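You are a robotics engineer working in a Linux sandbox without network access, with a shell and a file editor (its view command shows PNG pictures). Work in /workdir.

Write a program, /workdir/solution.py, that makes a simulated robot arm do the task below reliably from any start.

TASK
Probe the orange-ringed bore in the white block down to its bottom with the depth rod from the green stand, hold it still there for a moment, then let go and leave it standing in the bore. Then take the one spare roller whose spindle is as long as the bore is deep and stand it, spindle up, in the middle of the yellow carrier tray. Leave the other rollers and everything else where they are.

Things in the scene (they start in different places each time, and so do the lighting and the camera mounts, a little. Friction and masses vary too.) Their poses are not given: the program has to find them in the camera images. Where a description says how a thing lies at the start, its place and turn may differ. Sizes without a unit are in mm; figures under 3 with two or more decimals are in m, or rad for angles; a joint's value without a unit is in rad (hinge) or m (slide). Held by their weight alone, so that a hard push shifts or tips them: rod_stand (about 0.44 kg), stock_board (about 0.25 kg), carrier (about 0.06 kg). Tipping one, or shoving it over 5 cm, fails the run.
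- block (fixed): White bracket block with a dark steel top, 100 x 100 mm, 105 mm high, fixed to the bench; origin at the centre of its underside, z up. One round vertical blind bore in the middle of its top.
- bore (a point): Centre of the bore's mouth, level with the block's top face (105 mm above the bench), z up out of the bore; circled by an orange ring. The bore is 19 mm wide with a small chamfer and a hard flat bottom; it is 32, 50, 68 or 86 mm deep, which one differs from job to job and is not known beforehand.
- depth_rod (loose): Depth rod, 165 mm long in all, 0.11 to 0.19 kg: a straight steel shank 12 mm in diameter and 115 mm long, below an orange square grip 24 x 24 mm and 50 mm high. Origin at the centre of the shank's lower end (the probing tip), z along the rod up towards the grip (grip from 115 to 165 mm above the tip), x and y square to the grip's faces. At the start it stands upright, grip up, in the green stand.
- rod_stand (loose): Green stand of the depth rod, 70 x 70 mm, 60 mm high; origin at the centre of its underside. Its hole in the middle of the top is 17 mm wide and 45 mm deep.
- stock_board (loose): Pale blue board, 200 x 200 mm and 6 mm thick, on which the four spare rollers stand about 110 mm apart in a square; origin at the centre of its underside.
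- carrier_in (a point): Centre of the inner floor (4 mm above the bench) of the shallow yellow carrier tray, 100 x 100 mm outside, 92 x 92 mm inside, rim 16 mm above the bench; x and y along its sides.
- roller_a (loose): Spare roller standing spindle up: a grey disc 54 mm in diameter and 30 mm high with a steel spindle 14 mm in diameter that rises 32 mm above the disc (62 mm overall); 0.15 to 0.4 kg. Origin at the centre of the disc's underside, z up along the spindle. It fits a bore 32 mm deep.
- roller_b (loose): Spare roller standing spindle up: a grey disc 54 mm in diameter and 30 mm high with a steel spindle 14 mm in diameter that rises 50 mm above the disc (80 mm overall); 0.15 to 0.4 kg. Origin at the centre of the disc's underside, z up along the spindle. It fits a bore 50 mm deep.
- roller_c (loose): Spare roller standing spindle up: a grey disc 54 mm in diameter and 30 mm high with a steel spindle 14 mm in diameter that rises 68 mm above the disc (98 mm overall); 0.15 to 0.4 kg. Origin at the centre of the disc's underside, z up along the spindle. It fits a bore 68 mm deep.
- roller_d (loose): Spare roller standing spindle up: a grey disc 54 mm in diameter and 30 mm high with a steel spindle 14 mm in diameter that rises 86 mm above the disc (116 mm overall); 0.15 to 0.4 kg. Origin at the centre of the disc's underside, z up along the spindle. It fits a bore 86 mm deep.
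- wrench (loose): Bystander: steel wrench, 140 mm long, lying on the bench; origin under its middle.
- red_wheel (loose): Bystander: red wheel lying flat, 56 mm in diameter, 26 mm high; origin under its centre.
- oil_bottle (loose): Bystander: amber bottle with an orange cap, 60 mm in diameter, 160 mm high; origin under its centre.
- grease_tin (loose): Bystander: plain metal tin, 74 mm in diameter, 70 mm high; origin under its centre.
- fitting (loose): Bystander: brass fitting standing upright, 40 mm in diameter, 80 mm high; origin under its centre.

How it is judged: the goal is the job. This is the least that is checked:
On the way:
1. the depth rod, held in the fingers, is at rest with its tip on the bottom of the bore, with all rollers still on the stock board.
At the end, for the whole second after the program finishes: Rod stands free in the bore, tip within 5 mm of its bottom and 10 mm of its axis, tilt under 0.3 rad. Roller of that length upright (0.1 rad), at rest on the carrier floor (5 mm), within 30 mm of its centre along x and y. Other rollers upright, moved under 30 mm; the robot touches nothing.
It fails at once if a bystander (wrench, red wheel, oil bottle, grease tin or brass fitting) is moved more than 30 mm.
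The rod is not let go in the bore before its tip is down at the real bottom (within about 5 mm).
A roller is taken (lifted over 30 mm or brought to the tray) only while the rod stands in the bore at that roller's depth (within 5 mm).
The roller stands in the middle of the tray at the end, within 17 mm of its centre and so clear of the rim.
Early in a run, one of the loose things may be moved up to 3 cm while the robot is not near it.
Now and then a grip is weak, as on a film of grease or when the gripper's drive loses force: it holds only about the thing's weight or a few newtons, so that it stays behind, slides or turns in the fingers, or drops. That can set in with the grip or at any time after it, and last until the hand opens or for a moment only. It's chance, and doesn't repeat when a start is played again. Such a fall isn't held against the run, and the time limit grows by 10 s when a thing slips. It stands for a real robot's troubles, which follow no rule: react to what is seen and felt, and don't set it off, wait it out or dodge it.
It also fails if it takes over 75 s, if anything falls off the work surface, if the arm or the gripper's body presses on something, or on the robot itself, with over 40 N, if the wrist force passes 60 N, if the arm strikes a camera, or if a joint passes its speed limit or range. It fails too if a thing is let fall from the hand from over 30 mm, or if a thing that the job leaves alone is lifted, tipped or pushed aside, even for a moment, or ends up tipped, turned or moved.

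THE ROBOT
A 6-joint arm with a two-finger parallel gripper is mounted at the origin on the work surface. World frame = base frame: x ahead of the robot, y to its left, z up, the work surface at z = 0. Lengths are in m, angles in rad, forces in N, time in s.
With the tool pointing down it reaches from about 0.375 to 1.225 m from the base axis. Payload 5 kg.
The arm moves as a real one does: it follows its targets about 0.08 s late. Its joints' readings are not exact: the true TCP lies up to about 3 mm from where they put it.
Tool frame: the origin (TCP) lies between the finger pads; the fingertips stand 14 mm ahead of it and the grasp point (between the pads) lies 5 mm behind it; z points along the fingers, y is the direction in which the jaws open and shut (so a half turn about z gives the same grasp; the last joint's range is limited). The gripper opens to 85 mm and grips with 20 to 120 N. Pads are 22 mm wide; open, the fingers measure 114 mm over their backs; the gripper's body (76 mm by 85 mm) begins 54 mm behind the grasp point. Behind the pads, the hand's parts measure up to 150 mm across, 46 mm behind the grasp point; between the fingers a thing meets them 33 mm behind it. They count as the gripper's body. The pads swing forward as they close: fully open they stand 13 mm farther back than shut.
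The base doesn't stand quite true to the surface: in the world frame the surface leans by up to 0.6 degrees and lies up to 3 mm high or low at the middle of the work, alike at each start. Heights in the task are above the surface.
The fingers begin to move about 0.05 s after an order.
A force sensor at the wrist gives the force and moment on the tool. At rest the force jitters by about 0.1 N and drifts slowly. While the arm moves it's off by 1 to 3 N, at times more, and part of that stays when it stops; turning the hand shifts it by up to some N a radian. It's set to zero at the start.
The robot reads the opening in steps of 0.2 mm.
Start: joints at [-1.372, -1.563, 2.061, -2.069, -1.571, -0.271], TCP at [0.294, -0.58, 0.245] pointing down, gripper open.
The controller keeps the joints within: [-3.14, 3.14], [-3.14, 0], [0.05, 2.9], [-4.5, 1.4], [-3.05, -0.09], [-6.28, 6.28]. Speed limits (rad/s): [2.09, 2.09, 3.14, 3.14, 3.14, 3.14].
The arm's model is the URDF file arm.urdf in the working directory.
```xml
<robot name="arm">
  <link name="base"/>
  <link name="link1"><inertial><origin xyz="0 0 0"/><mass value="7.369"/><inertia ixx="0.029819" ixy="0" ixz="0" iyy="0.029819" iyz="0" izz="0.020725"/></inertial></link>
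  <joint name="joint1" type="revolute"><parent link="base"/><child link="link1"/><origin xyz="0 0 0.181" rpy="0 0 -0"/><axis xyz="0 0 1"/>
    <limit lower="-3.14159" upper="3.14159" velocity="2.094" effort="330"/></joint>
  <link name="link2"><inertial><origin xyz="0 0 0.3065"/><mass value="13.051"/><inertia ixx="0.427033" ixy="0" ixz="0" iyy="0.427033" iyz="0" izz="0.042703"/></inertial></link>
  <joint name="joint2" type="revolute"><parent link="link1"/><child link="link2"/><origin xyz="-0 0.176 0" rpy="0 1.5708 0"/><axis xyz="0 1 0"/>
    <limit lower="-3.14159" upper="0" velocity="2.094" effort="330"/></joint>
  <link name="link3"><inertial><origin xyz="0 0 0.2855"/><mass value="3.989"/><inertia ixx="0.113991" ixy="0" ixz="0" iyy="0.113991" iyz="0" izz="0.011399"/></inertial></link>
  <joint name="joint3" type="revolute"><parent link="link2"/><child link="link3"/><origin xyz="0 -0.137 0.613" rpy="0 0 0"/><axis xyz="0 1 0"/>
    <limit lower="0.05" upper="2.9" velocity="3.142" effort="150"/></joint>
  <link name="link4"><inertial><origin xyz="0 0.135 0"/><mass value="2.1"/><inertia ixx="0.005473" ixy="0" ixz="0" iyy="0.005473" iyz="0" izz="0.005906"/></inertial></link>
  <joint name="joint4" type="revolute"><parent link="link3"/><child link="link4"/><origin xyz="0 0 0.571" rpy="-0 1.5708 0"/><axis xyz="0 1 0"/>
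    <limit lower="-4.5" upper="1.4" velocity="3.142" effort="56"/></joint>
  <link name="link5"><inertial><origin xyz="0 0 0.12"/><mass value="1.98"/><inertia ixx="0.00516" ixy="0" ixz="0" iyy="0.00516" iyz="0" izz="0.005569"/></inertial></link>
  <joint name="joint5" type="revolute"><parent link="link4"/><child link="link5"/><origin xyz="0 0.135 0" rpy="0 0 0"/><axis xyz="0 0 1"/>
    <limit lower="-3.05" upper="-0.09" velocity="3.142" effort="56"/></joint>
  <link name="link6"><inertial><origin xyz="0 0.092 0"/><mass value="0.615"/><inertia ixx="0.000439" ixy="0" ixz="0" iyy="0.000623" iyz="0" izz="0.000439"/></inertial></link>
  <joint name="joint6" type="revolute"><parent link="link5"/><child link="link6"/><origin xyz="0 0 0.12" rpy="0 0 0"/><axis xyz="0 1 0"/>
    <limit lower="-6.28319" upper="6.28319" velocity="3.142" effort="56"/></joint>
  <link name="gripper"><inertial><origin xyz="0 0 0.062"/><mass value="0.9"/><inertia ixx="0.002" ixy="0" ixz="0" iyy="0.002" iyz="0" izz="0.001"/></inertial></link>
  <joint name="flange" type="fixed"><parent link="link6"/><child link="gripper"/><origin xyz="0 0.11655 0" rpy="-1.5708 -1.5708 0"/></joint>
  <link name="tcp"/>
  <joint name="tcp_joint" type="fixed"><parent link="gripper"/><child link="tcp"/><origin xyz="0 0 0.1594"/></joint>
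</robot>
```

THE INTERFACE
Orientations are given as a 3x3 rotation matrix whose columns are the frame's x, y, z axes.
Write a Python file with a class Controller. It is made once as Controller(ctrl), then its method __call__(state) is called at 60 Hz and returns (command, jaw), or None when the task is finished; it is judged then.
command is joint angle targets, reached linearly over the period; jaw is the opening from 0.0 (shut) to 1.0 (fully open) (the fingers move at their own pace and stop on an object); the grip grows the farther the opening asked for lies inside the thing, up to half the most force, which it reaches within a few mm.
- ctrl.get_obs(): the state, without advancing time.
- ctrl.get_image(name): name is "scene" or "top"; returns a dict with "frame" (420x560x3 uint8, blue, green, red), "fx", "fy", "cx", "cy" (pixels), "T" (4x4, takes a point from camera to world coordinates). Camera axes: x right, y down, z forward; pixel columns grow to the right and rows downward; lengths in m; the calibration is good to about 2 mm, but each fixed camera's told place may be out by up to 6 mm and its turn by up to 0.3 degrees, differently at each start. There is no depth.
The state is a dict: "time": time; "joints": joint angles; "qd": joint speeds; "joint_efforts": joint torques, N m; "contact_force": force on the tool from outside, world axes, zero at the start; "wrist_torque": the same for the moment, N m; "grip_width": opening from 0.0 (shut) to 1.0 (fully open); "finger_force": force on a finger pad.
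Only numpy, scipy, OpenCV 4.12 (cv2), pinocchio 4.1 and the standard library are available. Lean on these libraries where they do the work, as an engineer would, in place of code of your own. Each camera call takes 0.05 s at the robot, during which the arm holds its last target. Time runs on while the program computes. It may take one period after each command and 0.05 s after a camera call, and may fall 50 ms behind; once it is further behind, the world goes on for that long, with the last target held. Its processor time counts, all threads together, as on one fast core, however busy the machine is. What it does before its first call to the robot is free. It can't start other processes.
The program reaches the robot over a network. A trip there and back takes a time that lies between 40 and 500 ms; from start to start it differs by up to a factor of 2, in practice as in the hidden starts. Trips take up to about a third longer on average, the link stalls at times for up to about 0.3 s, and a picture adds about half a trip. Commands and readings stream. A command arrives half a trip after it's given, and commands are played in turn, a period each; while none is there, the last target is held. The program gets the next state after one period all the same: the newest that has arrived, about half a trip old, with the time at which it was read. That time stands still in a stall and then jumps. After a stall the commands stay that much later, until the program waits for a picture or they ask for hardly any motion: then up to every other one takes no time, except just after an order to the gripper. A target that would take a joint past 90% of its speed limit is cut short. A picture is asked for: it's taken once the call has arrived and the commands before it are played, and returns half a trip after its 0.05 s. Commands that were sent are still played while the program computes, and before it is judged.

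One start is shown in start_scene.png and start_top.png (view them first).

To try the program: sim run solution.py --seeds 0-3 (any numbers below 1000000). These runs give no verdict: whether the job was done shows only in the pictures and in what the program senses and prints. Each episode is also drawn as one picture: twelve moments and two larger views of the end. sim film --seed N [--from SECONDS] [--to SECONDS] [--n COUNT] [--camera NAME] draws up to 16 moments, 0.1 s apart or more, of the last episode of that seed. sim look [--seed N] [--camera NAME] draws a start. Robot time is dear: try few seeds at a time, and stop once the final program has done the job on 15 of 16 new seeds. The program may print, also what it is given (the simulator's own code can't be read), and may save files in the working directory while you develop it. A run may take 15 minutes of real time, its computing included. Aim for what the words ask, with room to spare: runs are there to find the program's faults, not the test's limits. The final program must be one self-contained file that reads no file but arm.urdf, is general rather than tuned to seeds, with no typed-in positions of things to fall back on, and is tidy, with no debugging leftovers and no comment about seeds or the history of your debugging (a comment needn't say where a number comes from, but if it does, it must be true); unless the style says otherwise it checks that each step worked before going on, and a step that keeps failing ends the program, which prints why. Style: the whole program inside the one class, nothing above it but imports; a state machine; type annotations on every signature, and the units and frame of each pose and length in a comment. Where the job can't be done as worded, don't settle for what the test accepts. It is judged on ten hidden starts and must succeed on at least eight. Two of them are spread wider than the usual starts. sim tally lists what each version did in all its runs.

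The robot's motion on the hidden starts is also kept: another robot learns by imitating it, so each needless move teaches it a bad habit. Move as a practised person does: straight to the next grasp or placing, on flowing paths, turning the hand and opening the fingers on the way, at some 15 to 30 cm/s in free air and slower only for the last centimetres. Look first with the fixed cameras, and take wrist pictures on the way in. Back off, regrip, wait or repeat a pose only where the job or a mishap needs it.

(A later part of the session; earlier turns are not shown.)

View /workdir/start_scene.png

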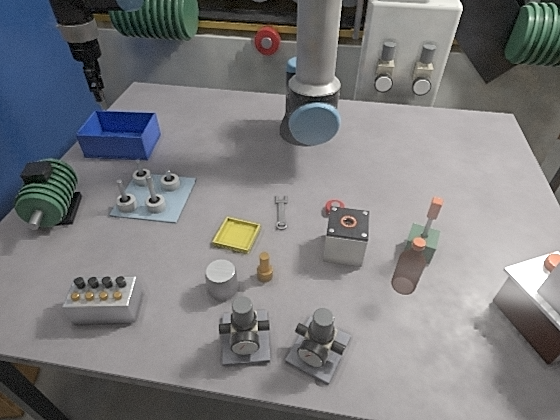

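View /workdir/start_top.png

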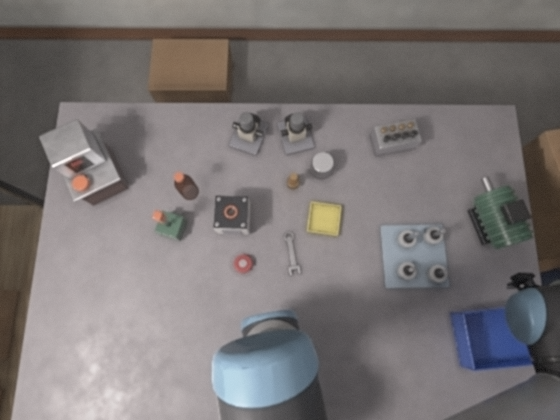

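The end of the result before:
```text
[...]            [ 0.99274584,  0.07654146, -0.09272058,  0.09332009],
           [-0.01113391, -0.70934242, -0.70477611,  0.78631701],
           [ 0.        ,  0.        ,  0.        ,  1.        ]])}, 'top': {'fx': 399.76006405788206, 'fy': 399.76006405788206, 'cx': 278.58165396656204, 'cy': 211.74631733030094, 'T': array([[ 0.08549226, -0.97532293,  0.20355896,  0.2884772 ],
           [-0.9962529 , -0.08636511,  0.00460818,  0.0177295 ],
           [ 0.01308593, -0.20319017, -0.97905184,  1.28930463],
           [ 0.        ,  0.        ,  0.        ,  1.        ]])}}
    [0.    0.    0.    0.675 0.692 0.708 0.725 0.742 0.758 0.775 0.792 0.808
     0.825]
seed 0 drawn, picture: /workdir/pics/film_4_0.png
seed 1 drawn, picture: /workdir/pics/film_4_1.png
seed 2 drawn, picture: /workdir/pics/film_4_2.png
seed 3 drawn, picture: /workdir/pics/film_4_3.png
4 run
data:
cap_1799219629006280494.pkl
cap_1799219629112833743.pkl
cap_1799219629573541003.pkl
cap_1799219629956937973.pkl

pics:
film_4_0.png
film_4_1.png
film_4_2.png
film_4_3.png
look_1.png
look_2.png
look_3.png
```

```bash
cd /workdir; cat > dev/crops.py <<'E'
import pickle,glob,cv2,numpy as np
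fs=sorted(glob.glob('data/cap_*'))
for i,f in enumerate(fs):
    d=pickle.load(open(f,'rb'))
    print(d['scene']['T'][:3,3], np.std(d['scene']['frame'].astype(float)-d['scene2']['frame']),np.std(d['top']['frame'].astype(float)-d['top2']['frame']))
    a=cv2.resize(d['scene']['frame'][130:300,90:460],None,fx=4.5,fy=4.5,interpolation=cv2.INTER_CUBIC)
    b=cv2.resize(d['top']['frame'][150:320,120:490],None,fx=4.5,fy=4.5,interpolation=cv2.INTER_CUBIC)
    cv2.imwrite(f'pics/crop{i}.png',np.vstack([a,b]))
E
python3 dev/crops.py
```

View /workdir/pics/crop0.png

View /workdir/pics/crop1.png

View /workdir/pics/film_4_0.png

```text
[1.26954156 0.09332009 0.78631701] 3.9146765309172777 2.1481259931564005
[1.27031923 0.10875428 0.78496608] 4.213569654352036 2.2254898529972333
[1.25383206 0.08106357 0.76094096] 4.148084224942049 2.0314388435141653
[1.25099453 0.1026683  0.7992051 ] 4.328311706129147 2.104377788594669
```

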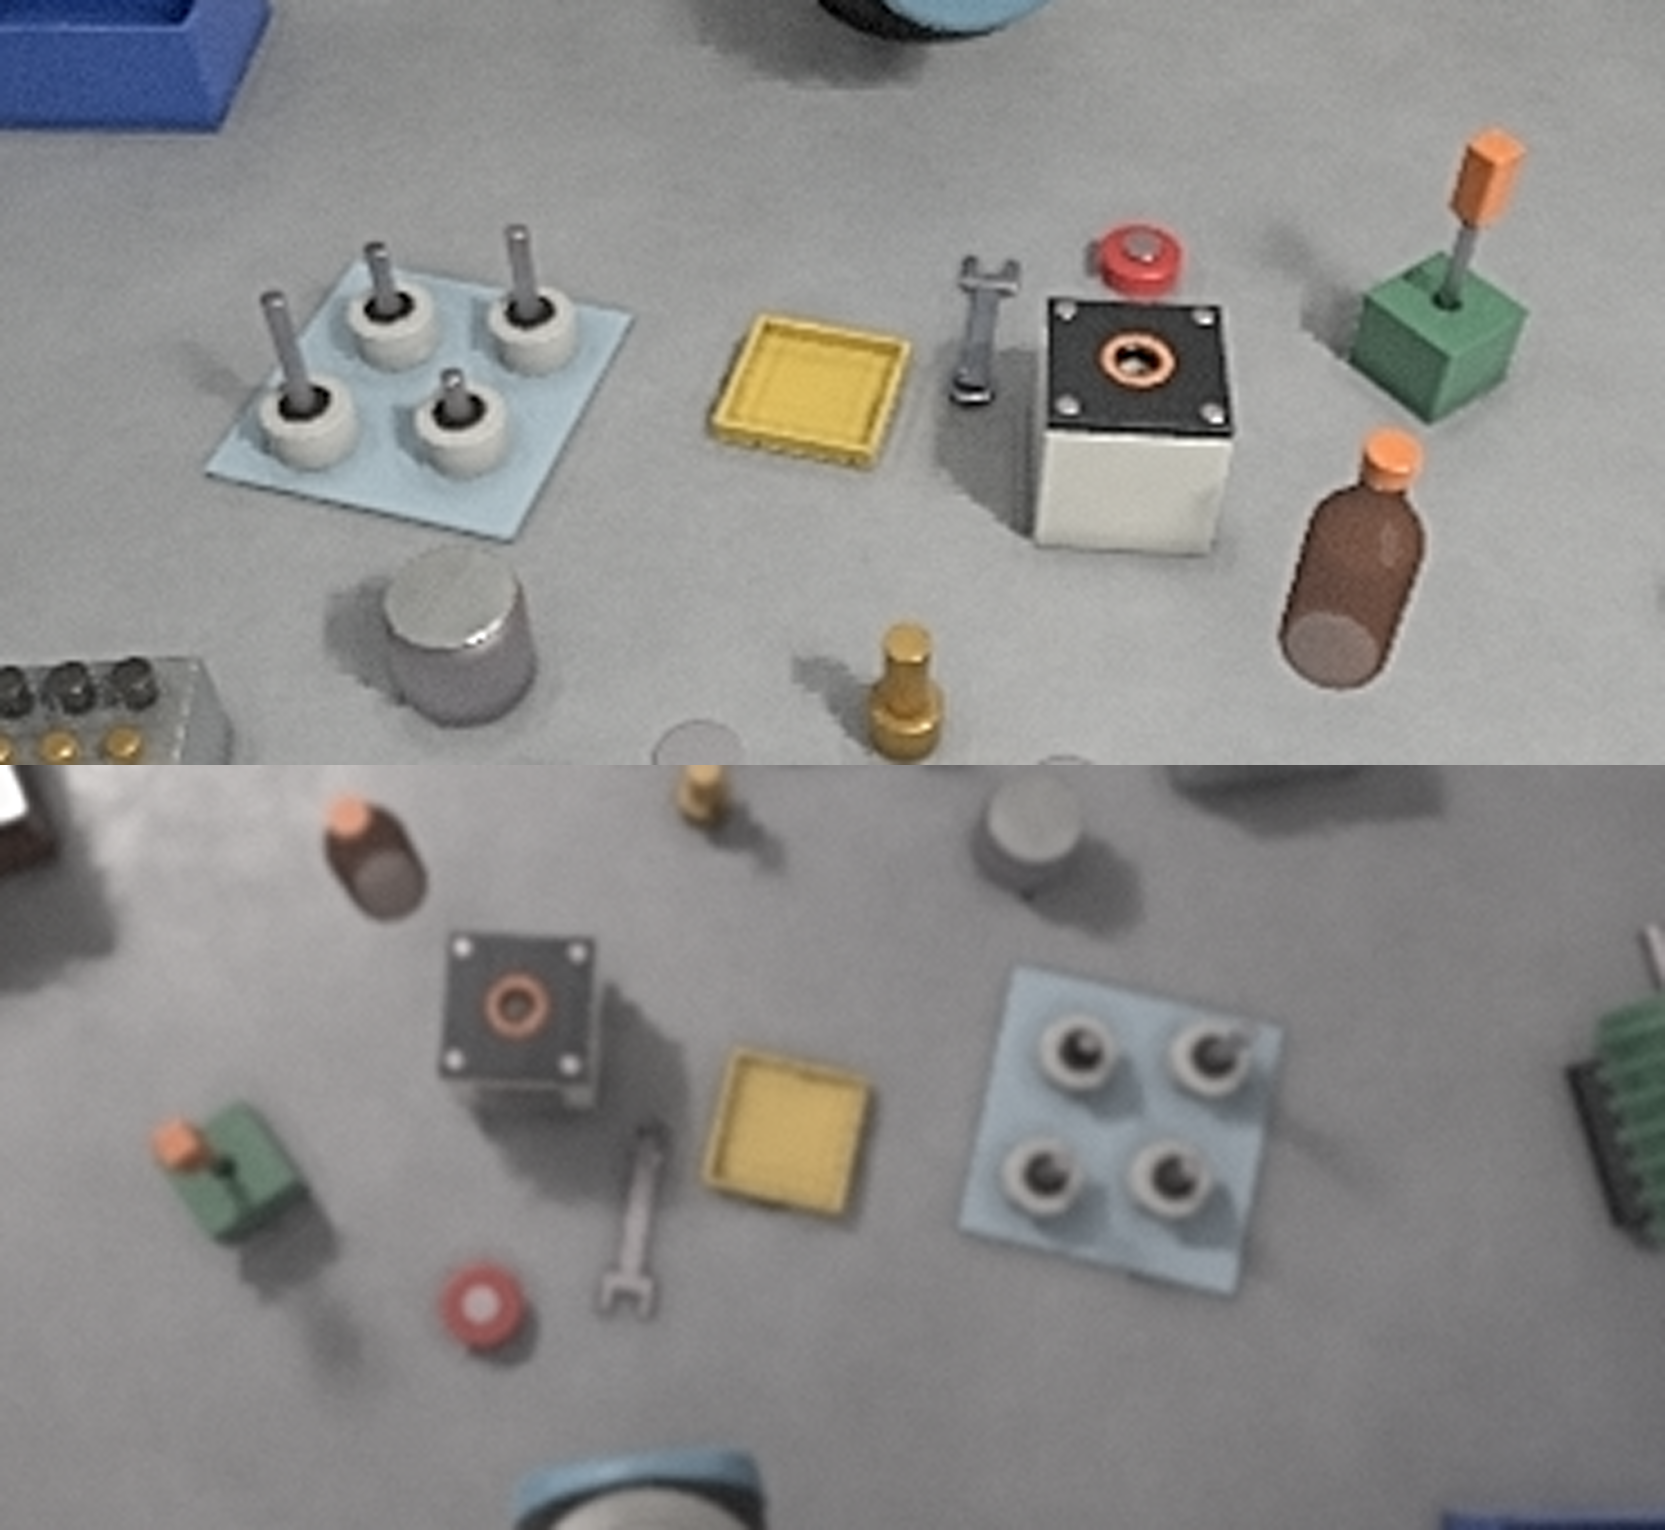

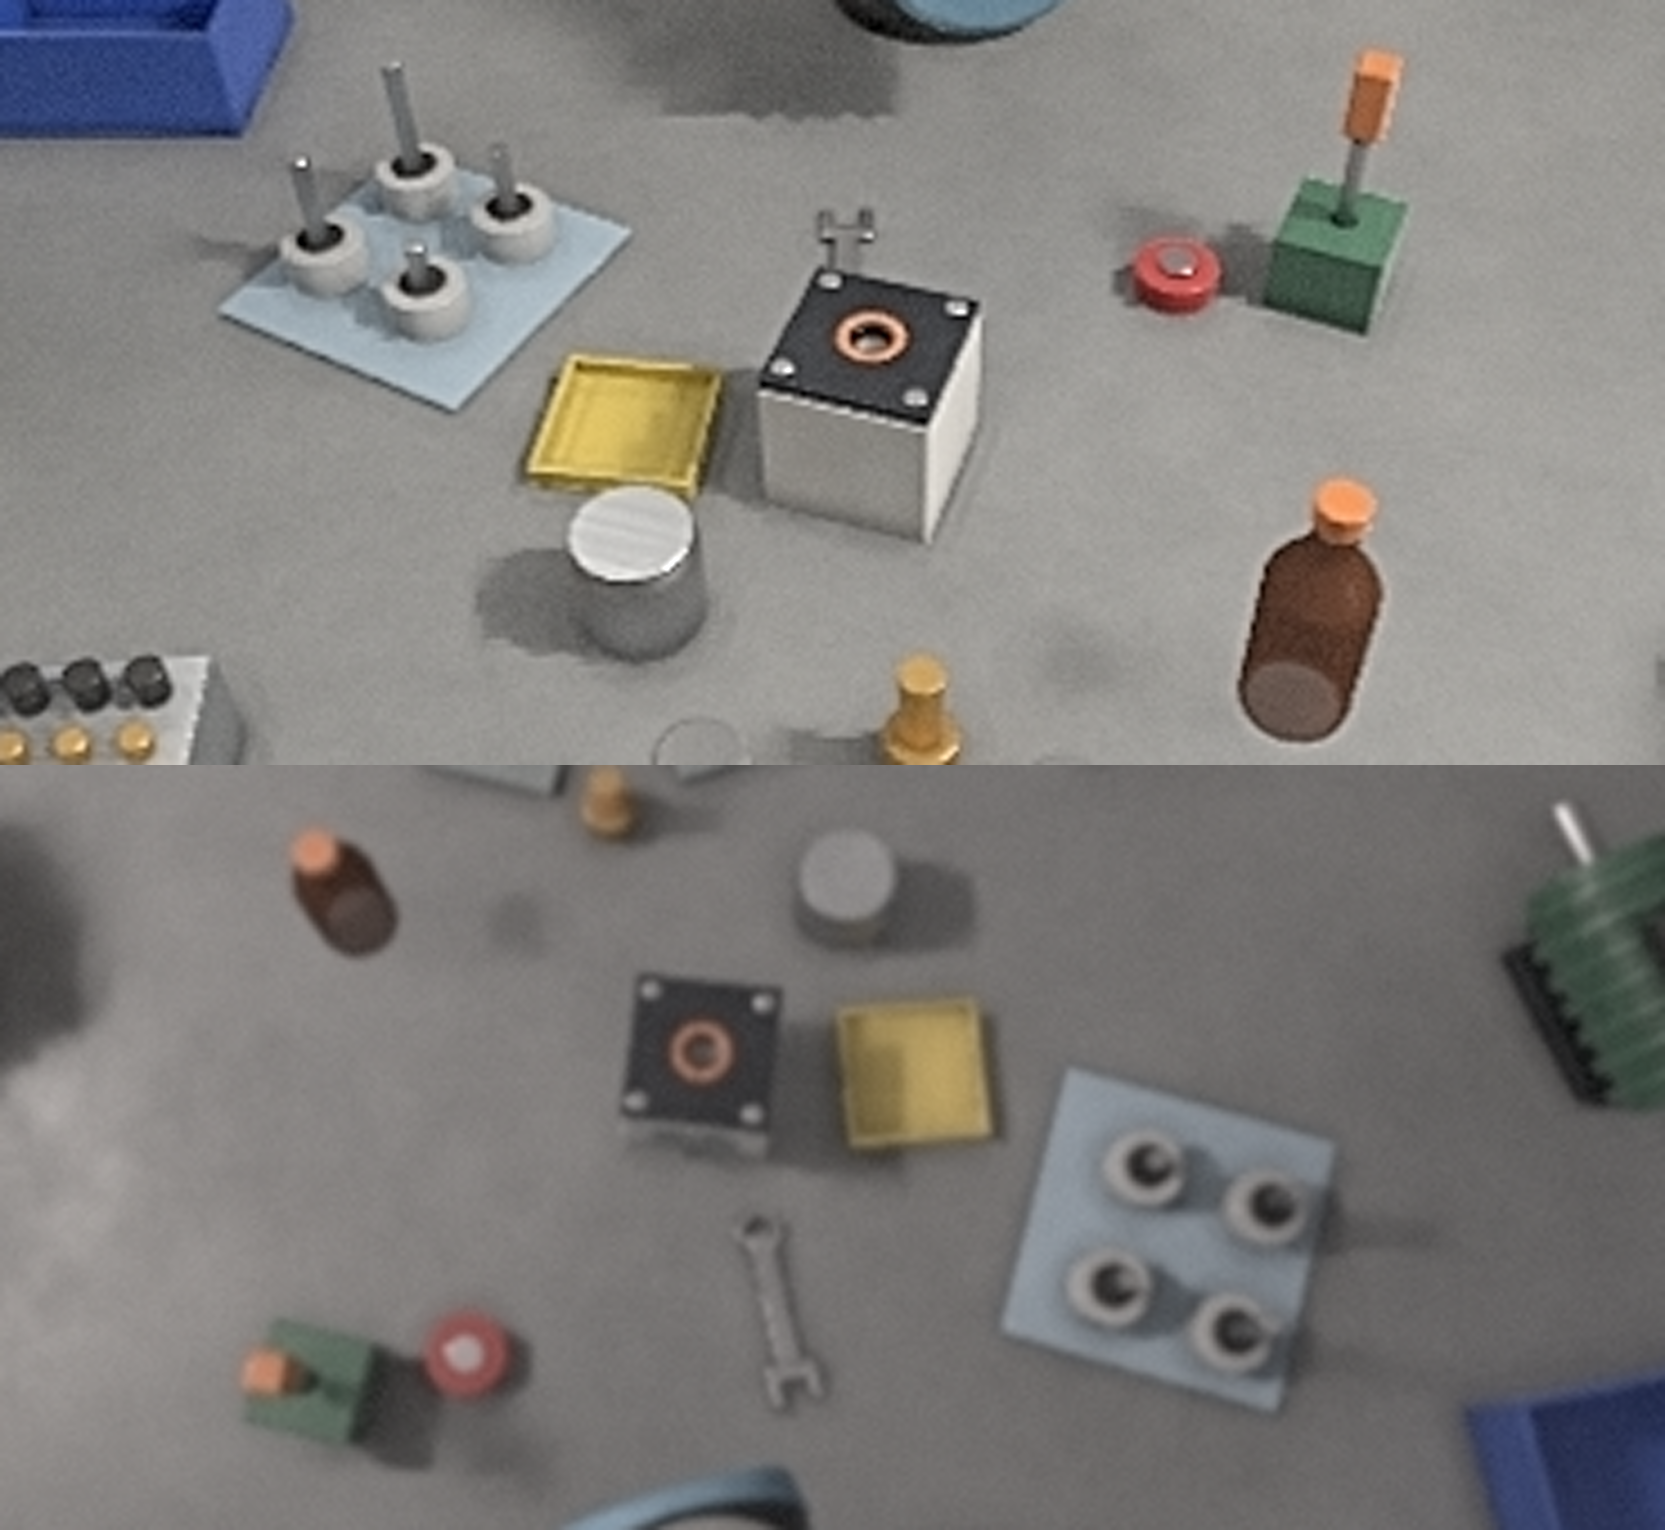

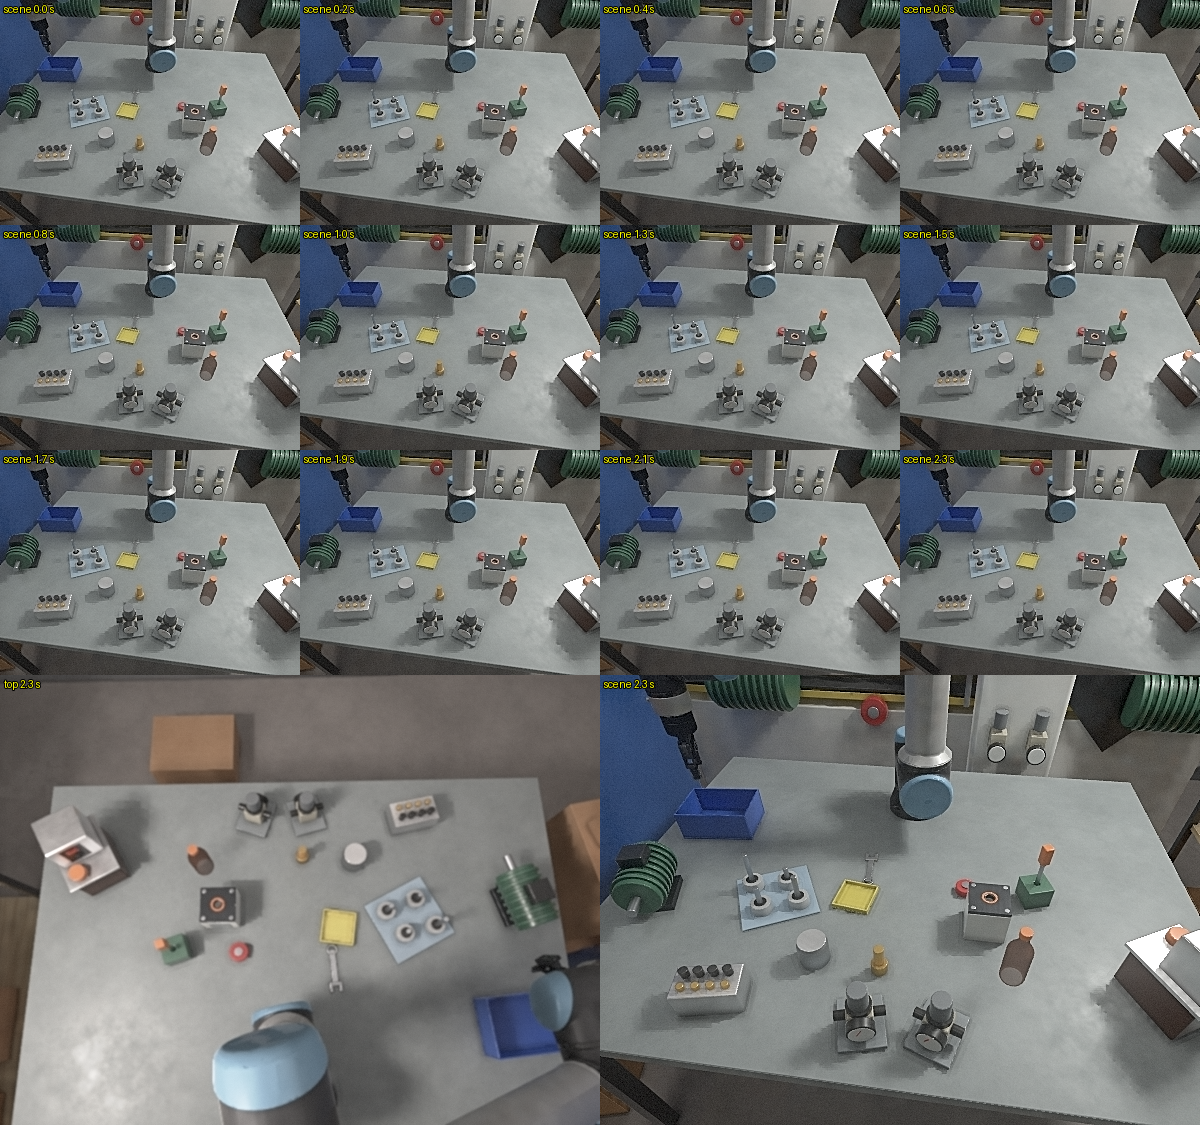

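```bash
cd /workdir; cat > dev/col.py <<'E'
import pickle,glob,cv2,numpy as np
fs=sorted(glob.glob('data/cap_*'))
rows=[]
for i,f in enumerate(fs):
    d=pickle.load(open(f,'rb'))
    r=[]
    for k in('scene','top'):
        im=d[k]['frame'].astype(np.float32)
        g=np.median(im[150:330,100:460].reshape(-1,3),0); print(i,k,g)
        n=im/g
        B,G,R=cv2.split(n); s=(B+G+R)/3+0.15
        o=np.dstack([(B-R)/s*3,(G-np.maximum(R,B))/s*3,(R-G)/s*1.5])
        r.append(np.clip(o*255,0,255).astype(np.uint8)[90:340])
        if i<2:
            pts={('scene',0):dict(grip=(1485,185),ring=(1110,360),cap=(1392,455),tray=(810,390),stand=(1470,360),board=(450,510),brass=(905,650),wheel=(1115,275),top=(1100,390),disc=(320,445),hub=(320,405)),
                 ('top',0):dict(grip=(180,378),ring=(492,240),cap=(348,50),tray=(790,370),stand=(250,400),board=(1120,350),brass=(700,30),wheel=(455,540),top=(480,280),disc=(1050,290),hub=(1075,290))}.get((k,i),{})
            for nme,(u,v) in pts.items():
                x0,y0=(90,130) if k=='scene' else (120,150)
                p=n[int(y0+v/4.5),int(x0+u/4.5)]
                print('  ',nme,p.round(2),cv2.cvtColor(p[None,None],cv2.COLOR_BGR2HSV)[0,0].round(2))
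    rows.append(np.hstack(r))
cv2.imwrite('pics/t.png',np.vstack(rows))
E
python3 dev/col.py
```

View /workdir/pics/t.png

```text
0 scene [156. 159. 159.]
   grip [0.42 0.64 1.08] [20.48  0.61  1.08]
   ring [1.06 1.18 1.47] [18.35  0.28  1.47]
   cap [0.64 0.97 1.56] [21.8   0.59  1.56]
   tray [0.62 1.18 1.38] [44.65  0.55  1.38]
   stand [0.71 0.83 0.63] [144.63   0.24   0.83]
   board [1.24 1.18 1.08] [2.0266e+02 1.3000e-01 1.2400e+00]
   brass [0.63 0.99 1.21] [37.85  0.48  1.21]
   wheel [0.33 0.33 0.84] [0.   0.6  0.84]
   top [0.43 0.42 0.42] [2.4e+02 2.0e-02 4.3e-01]
   disc [1.12 1.14 1.14] [6.00e+01 1.00e-02 1.14e+00]
   hub [0.21 0.23 0.24] [37.71  0.14  0.24]
0 top [133. 133. 135.]
   grip [0.86 1.07 1.52] [19.1   0.44  1.52]
   ring [0.86 0.95 1.15] [17.5   0.25  1.15]
   cap [0.97 1.17 1.61] [18.4   0.4   1.61]
   tray [0.83 1.28 1.47] [41.84  0.44  1.47]
   stand [0.81 0.92 0.76] [138.19   0.18   0.92]
   board [0.92 0.87 0.81] [2.0463e+02 1.2000e-01 9.2000e-01]
   brass [0.41 0.62 0.79] [33.32  0.48  0.79]
   wheel [0.66 0.66 1.07] [0.   0.38 1.07]
   top [0.64 0.63 0.63] [2.2765e+02 1.0000e-02 6.4000e-01]
   disc [1.23 1.25 1.24] [7.467e+01 1.000e-02 1.250e+00]
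   hub [0.26 0.27 0.28] [24.62  0.07  0.28]
1 scene [146. 150. 152.]
1 top [112. 114. 117.]
2 scene [154. 156. 159.]
2 top [145. 147. 152.]
3 scene [144. 147. 141.]
3 top [144. 148. 148.]
```

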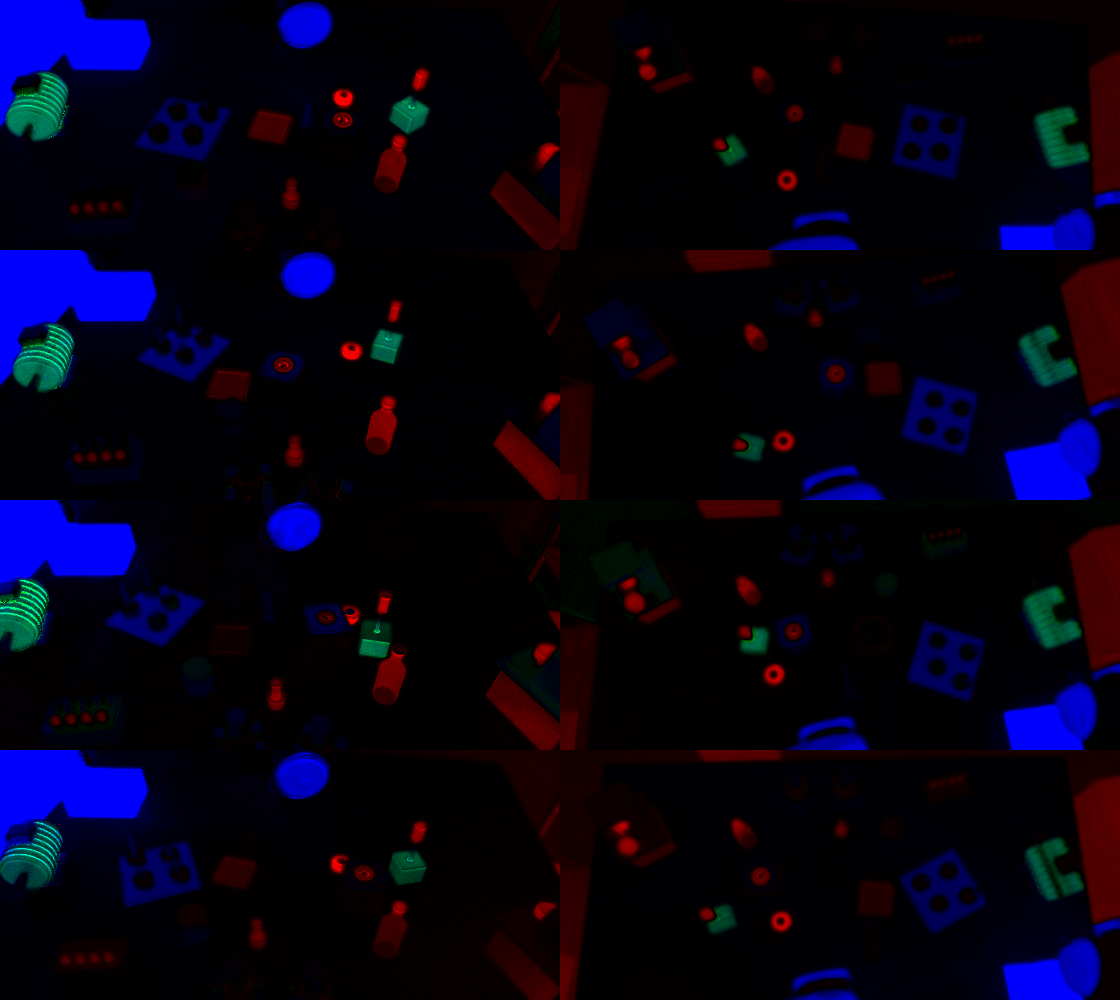

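```bash
cd /workdir; cat > dev/vis0.py <<'E'
import cv2, numpy as np, time
from scipy.optimize import least_squares
from scipy.spatial.transform import Rotation as Rot
cv2.setNumThreads(1)
GX0,GY0,GS,GN=0.25,-0.65,0.003,(270,434)
def prep(im,name):
    f=im['frame'].astype(np.float32)
    g=np.median(f[130:330:4,100:460:4].reshape(-1,3),0)
    K=np.array([[im['fx'],0,im['cx']],[0,im['fy'],im['cy']],[0,0,1]])
    return dict(img=f/g,P=K@np.linalg.inv(im['T'])[:3],T=im['T'],blur={'scene':0.35,'top':0.65}[name])
def proj(v,p):
    h=p@v['P'][:,:3].T+v['P'][:,3]; return h[...,:2]/h[...,2:]
def plan(v,z):
    H=v['P']@np.array([[0,GS,GX0],[GS,0,GY0],[0,0,z],[0,0,1]])
    return cv2.warpPerspective(v['img'],H,GN[::-1],flags=cv2.INTER_LINEAR|cv2.WARP_INVERSE_MAP,borderValue=(1,1,1))
def colour(img,k):
    b,g,r=cv2.split(img); s=(b+g+r)/3+.15
    if k=='grey': return (b+g+r)/3
    if k=='orange': x=np.minimum(r-g,3*(g-b))/s/0.15
    if k=='green': x=(g-np.maximum(r,b))/s/0.08
    if k=='yellow': x=(np.minimum(g,r)-b-np.abs(r-g))/s/0.15
    if k=='blue': x=np.minimum((b-r)/s/0.08,(0.45-(b-r)/s)/0.1)
    if k=='dark': x=(0.9-(b+g+r)/3)/0.3
    return np.clip(x,0,1)
def ringmean(m,r0,r1):
    n=int(r1/GS)+1; a=np.arange(-n,n+1)*GS; r=np.hypot(a[:,None],a)
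    k=((r>=r0)&(r<=r1)).astype(np.float32); return cv2.filter2D(m,-1,k/k.sum())
def peak(s):
    i,j=np.unravel_index(s.argmax(),s.shape); return np.array([GX0+i*GS,GY0+j*GS]),s[i,j]
def sc(v,z,k,r0,r1): return ringmean(colour(plan(v,z),k),r0,r1)
def box(c,half,R):
    return c+(np.array([[i,j,k] for i in(-1,1) for j in(-1,1) for k in(-1,1)])*half)@R.T
A=np.linspace(0,2*np.pi,16,endpoint=False)
def cyl(o,r,z0,z1,R=np.eye(3)):
    return o+np.array([np.r_[r*np.cos(A),r*np.cos(A)]*1.013,np.r_[r*np.sin(A),r*np.sin(A)]*1.013,np.repeat([z0,z1],16)]).T@R.T
def Rz(a): return np.array([[np.cos(a),-np.sin(a),0],[np.sin(a),np.cos(a),0],[0,0,1]])
def cover(v,pts,px):
    uv=proj(v,pts); h=uv[cv2.convexHull(uv.astype(np.float32),returnPoints=False)[:,0]]
    e=np.roll(h,-1,0)-h; n=np.c_[e[:,1],-e[:,0]]/(np.linalg.norm(e,axis=1)[:,None]+1e-9)
    d=(n@px.T-(n*h).sum(1)[:,None]).max(0)
    return .5-.5*np.tanh(d/(2*v['blur']))
def fit(v,model,x0,chan=None,margin=3,scale=None,dbg=None):
    mask=np.zeros((420,560),np.uint8)
    for p in model(x0): cv2.fillConvexPoly(mask,cv2.convexHull(np.round(proj(v,p)).astype(np.int32)),1)
    mask=cv2.dilate(mask,cv2.getStructuringElement(cv2.MORPH_ELLIPSE,(2*margin+1,)*2))
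    px=cv2.findNonZero(mask)[:,0]; y=v['img'][px[:,1],px[:,0]]
    if chan is not None: y=chan(y)
    px=px.astype(float)
    def res(x):
        W=[];left=np.ones(len(px))
        for p in model(x):
            c=cover(v,p,px)*left; W.append(c); left=left-c
        W=np.array(W+[left]).T
        return (W@np.linalg.solve(W.T@W+1e-3*np.eye(W.shape[1]),W.T@y)-y).ravel()
    r=least_squares(res,x0,method='lm',x_scale=scale if scale is not None else 1e-3,max_nfev=12*(len(x0)+1),ftol=1e-3)
    if dbg is not None: dbg.append((v,model(r.x)))
    return r.x,1-2*r.cost/((y-y.mean(0))**2).sum()
E
cat > dev/t0.py <<'E'
import sys; sys.path.insert(0,'dev')
from vis0 import *
import pickle,glob
np.set_printoptions(precision=4,suppress=True,linewidth=200)
for i,f in enumerate(sorted(glob.glob('data/cap_*'))):
    d=pickle.load(open(f,'rb')); t=time.process_time()
    V=[prep(d[k],k) for k in('scene','top')]; dbg=[]
    ring=[sc(v,.105,'orange',.011,.02)*sc(v,.105,'dark',.025,.045) for v in V]
    rod=[sc(v,.155,'orange',0,.014)*sc(v,.055,'green',.012,.032) for v in V]
    tray=[sc(v,.01,'yellow',0,.05) for v in V]
    rol=[np.clip(sc(v,.036,'grey',.018,.026)-sc(v,.036,'grey',0,.014),0,1)*sc(v,.015,'blue',.035,.05) for v in V]
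    print('--',i,time.process_time()-t)
    for v,a,b,c,r in zip(V,ring,rod,tray,rol):
        p,s=peak(a); x,q=fit(v,lambda x:[cyl(np.r_[x[:2],0],x[2],.105,.1051),cyl(np.r_[x[:2],0],x[3],.105,.1051)],np.r_[p,.012,.02],dbg=dbg); print('ring',p,s.round(2),x,q.round(2))
        p,s=peak(b)
        gr=lambda y:(y[:,1]-(y[:,0]+y[:,2])/2)[:,None]/(y.mean(1)[:,None]+.15)
        x,q=max((fit(v,lambda x:[box(np.r_[x[:2],.155],[.012,.012,.025],Rz(x[2])),box(np.r_[x[:2],.03],[.035,.035,.03],Rz(x[2]))],np.r_[p,a0],lambda y:(y-y.mean(1)[:,None])/(y.mean(1)[:,None]+.15),scale=[1e-3,1e-3,.05]) for a0 in(0,.5,1.)),key=lambda r:r[1]); print('stand+rod',p,s.round(2),x,q.round(2))
        dbg.append((v,[box(np.r_[x[:2],.03],[.035,.035,.03],Rz(x[2]))]))
        x,q=fit(v,lambda x:[box(np.r_[x[:2],.155],[.012,.012,.025],Rz(x[2]))],x,lambda y:(y[:,2:]-y[:,:1]),scale=[1e-3,1e-3,.05],dbg=dbg); print('  grip',x,q.round(2))
        p,s=peak(c); x,q=max((fit(v,lambda x:[box(np.r_[x[:2],.008],[.05,.05,.008],Rz(x[2]))],np.r_[p,a0],lambda y:colour(y[None]*1,'yellow').T,scale=[1e-3,1e-3,.05]) for a0 in (0,.8)),key=lambda r:r[1]); print('tray',p,s.round(2),x,q.round(2))
        dbg.append((v,[box(np.r_[x[:2],.008],[.05,.05,.008],Rz(x[2]))]))
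        out=[]
        for k in range(5):
            p,s=peak(r); cv2.circle(r,(int((p[1]-GY0)/GS),int((p[0]-GX0)/GS)),20,0,-1)
            if k<4:
                x,q=fit(v,lambda x:[cyl(np.r_[x[:2],.006],.007,.03,.062),cyl(np.r_[x[:2],.006],x[2],.03,.0301),cyl(np.r_[x[:2],.006],.027,.03,.0301),cyl(np.r_[x[:2],.006],.027,.0,.03)],np.r_[p,.016],dbg=dbg,margin=2); out.append(np.r_[p,s,x,q])
            else: print('next',s)
        print(np.array(sorted(out,key=lambda r:r[1])))
    print(time.process_time()-t)
    ims=[]
    for v,k,(x0,y0) in zip(V,('scene','top'),((90,130),(120,150))):
        im=cv2.resize(d[k]['frame'][y0:y0+170,x0:x0+370],None,fx=5,fy=5,interpolation=cv2.INTER_CUBIC)
        for vv,parts in dbg:
            if vv is v:
                for p in parts: cv2.polylines(im,[cv2.convexHull(np.round((proj(v,p)-[x0,y0]+.5)*5-.5).astype(np.int32))],True,(255,0,255),1)
        ims.append(im)
    cv2.imwrite(f'pics/crop{i}.png',np.vstack(ims))
E
python3 dev/t0.py
```

View /workdir/pics/crop2.png

```text
-- 0 0.11088907899999989
ring [0.55 0.16] 1.0 [0.5518 0.1627 0.0136 0.0192] 0.76
stand+rod [0.436 0.352] 1.0 [0.4326 0.3545 0.8656] 0.92
  grip [0.4316 0.3555 0.9714] 0.87
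tray [ 0.496 -0.032] 1.0 [ 0.4975 -0.0292  1.3827] 0.9
next 0.19907825
[[ 0.571  -0.326   0.6054  0.5703 -0.3255  0.0155  0.7622]
 [ 0.481  -0.302   0.6099  0.4816 -0.3006  0.0154  0.776 ]
 [ 0.568  -0.23    0.6395  0.5671 -0.231   0.0156  0.7776]
 [ 0.478  -0.209   0.544   0.4764 -0.2107  0.0155  0.7654]]
ring [0.55  0.157] 0.88 [0.5504 0.1598 0.014  0.0189] 0.91
stand+rod [0.427 0.352] 0.78 [0.4283 0.3545 0.6294] 0.95
  grip [0.4294 0.3562 0.6494] 0.86
tray [ 0.493 -0.032] 0.99 [ 0.4945 -0.0332  1.4285] 0.96
next 0.12503904
[[ 0.571  -0.329   0.4518  0.5717 -0.3308  0.0145  0.7275]
 [ 0.481  -0.305   0.5387  0.4824 -0.3052  0.0138  0.7188]
 [ 0.568  -0.236   0.5662  0.5675 -0.2361  0.0135  0.6906]
 [ 0.478  -0.215   0.5321  0.4765 -0.2152  0.014   0.7308]]
0.345373578
-- 1 0.1002727109999999
ring [0.55  0.013] 1.0 [0.5486 0.014  0.0135 0.0191] 0.8
stand+rod [0.37  0.292] 1.0 [ 0.3581  0.2939 -0.2374] 0.93
  grip [ 0.357   0.2949 -0.239 ] 0.89
tray [ 0.535 -0.143] 1.0 [ 0.5379 -0.139   0.0046] 0.83
next 0.16877446
[[ 0.421  -0.371   0.5725  0.4192 -0.3724  0.0155  0.6891]
 [ 0.337  -0.335   0.5118  0.336  -0.3339  0.0152  0.7295]
 [ 0.454  -0.29    0.6948  0.4545 -0.2911  0.0153  0.6509]
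 [ 0.373  -0.257   0.5826  0.3736 -0.2553  0.0152  0.7115]]
ring [0.553 0.01 ] 1.0 [0.554  0.0107 0.0137 0.0193] 0.94
stand+rod [0.361 0.292] 0.71 [ 0.361   0.2939 -0.2034] 0.93
  grip [ 0.3617  0.2961 -0.0974] 0.87
tray [ 0.547 -0.146] 1.0 [ 0.5463 -0.1457  1.5543] 0.86
next 0.14743328
[[ 0.424  -0.38    0.5565  0.4244 -0.38    0.0137  0.729 ]
 [ 0.34   -0.341   0.5578  0.3395 -0.3415  0.0144  0.7134]
 [ 0.46   -0.296   0.5846  0.46   -0.2981  0.0134  0.6479]
 [ 0.379  -0.26    0.5881  0.3788 -0.2607  0.0133  0.6571]]
0.344687811
-- 2 0.11992277000000007
ring [0.772 0.511] 1.0 [0.7491 0.5161 0.0215 0.0376] 0.48
stand+rod [0.55  0.268] 0.83 [0.5257 0.2742 1.328 ] 0.77
  grip [0.5268 0.2736 1.3644] 0.88
tray [ 0.529 -0.11 ] 1.0 [ 0.5367 -0.1053  0.0227] 0.77
next 0.34444338
[[ 0.466  -0.401   0.6033  0.4647 -0.4017  0.0154  0.7937]
 [ 0.376  -0.371   0.4837  0.3745 -0.3704  0.0151  0.7327]
 [ 0.505  -0.308   0.627   0.5067 -0.308   0.0155  0.7866]
 [ 0.421  -0.299   0.6458  0.4225 -0.2989  0.0152  0.7675]]
ring [0.955 0.214] 0.91 [0.9816 0.2281 0.0261 0.0429] 0.85
stand+rod [0.514 0.283] 0.78 [ 0.5167  0.2841 -0.0553] 0.95
  grip [ 0.5173  0.2856 -0.0183] 0.91
tray [ 0.523 -0.101] 1.0 [ 0.5275 -0.0967  0.1469] 0.7
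next 0.09076549
[[ 0.454  -0.392   0.5241  0.455  -0.3943  0.0145  0.8589]
 [ 0.364  -0.362   0.5635  0.3629 -0.3623  0.0137  0.8005]
 [ 0.496  -0.299   0.4358  0.4965 -0.3004  0.0142  0.884 ]
 [ 0.412  -0.29    0.5057  0.4115 -0.291   0.0137  0.7974]]
0.5438893249999999
-- 3 0.11924780800000034
ring [0.529 0.229] 0.88 [0.5309 0.231  0.0131 0.0192] 0.85
stand+rod [0.412 0.364] 0.99 [0.4109 0.3656 0.1523] 0.92
  grip [ 0.4089  0.3662 -0.0569] 0.8
tray [ 0.469 -0.122] 1.0 [ 0.4744 -0.1196  1.3287] 0.78
next 0.14760181
[[ 0.472  -0.41    0.5421  0.4709 -0.4101  0.0159  0.7365]
 [ 0.553  -0.356   0.5593  0.553  -0.356   0.0159  0.7577]
 [ 0.448  -0.32    0.4564  0.4479 -0.3186  0.0155  0.6139]
 [ 0.517  -0.266   0.5632  0.5176 -0.265   0.0158  0.7118]]
ring [0.547 0.232] 1.0 [0.5458 0.2307 0.014  0.0191] 0.92
stand+rod [0.427 0.361] 0.79 [0.4299 0.3656 0.3674] 0.96
  grip [0.4302 0.3672 0.3849] 0.88
tray [ 0.487 -0.119] 1.0 [ 0.489  -0.1189  1.3819] 0.83
next 0.07700551
[[ 0.487  -0.404   0.5216  0.4869 -0.4058  0.0142  0.8459]
 [ 0.568  -0.35    0.5227  0.5681 -0.3512  0.0137  0.7552]
 [ 0.463  -0.311   0.4642  0.4641 -0.3134  0.0128  0.675 ]
 [ 0.532  -0.26    0.5196  0.5326 -0.2609  0.0134  0.746 ]]
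0.4627198269999999
```

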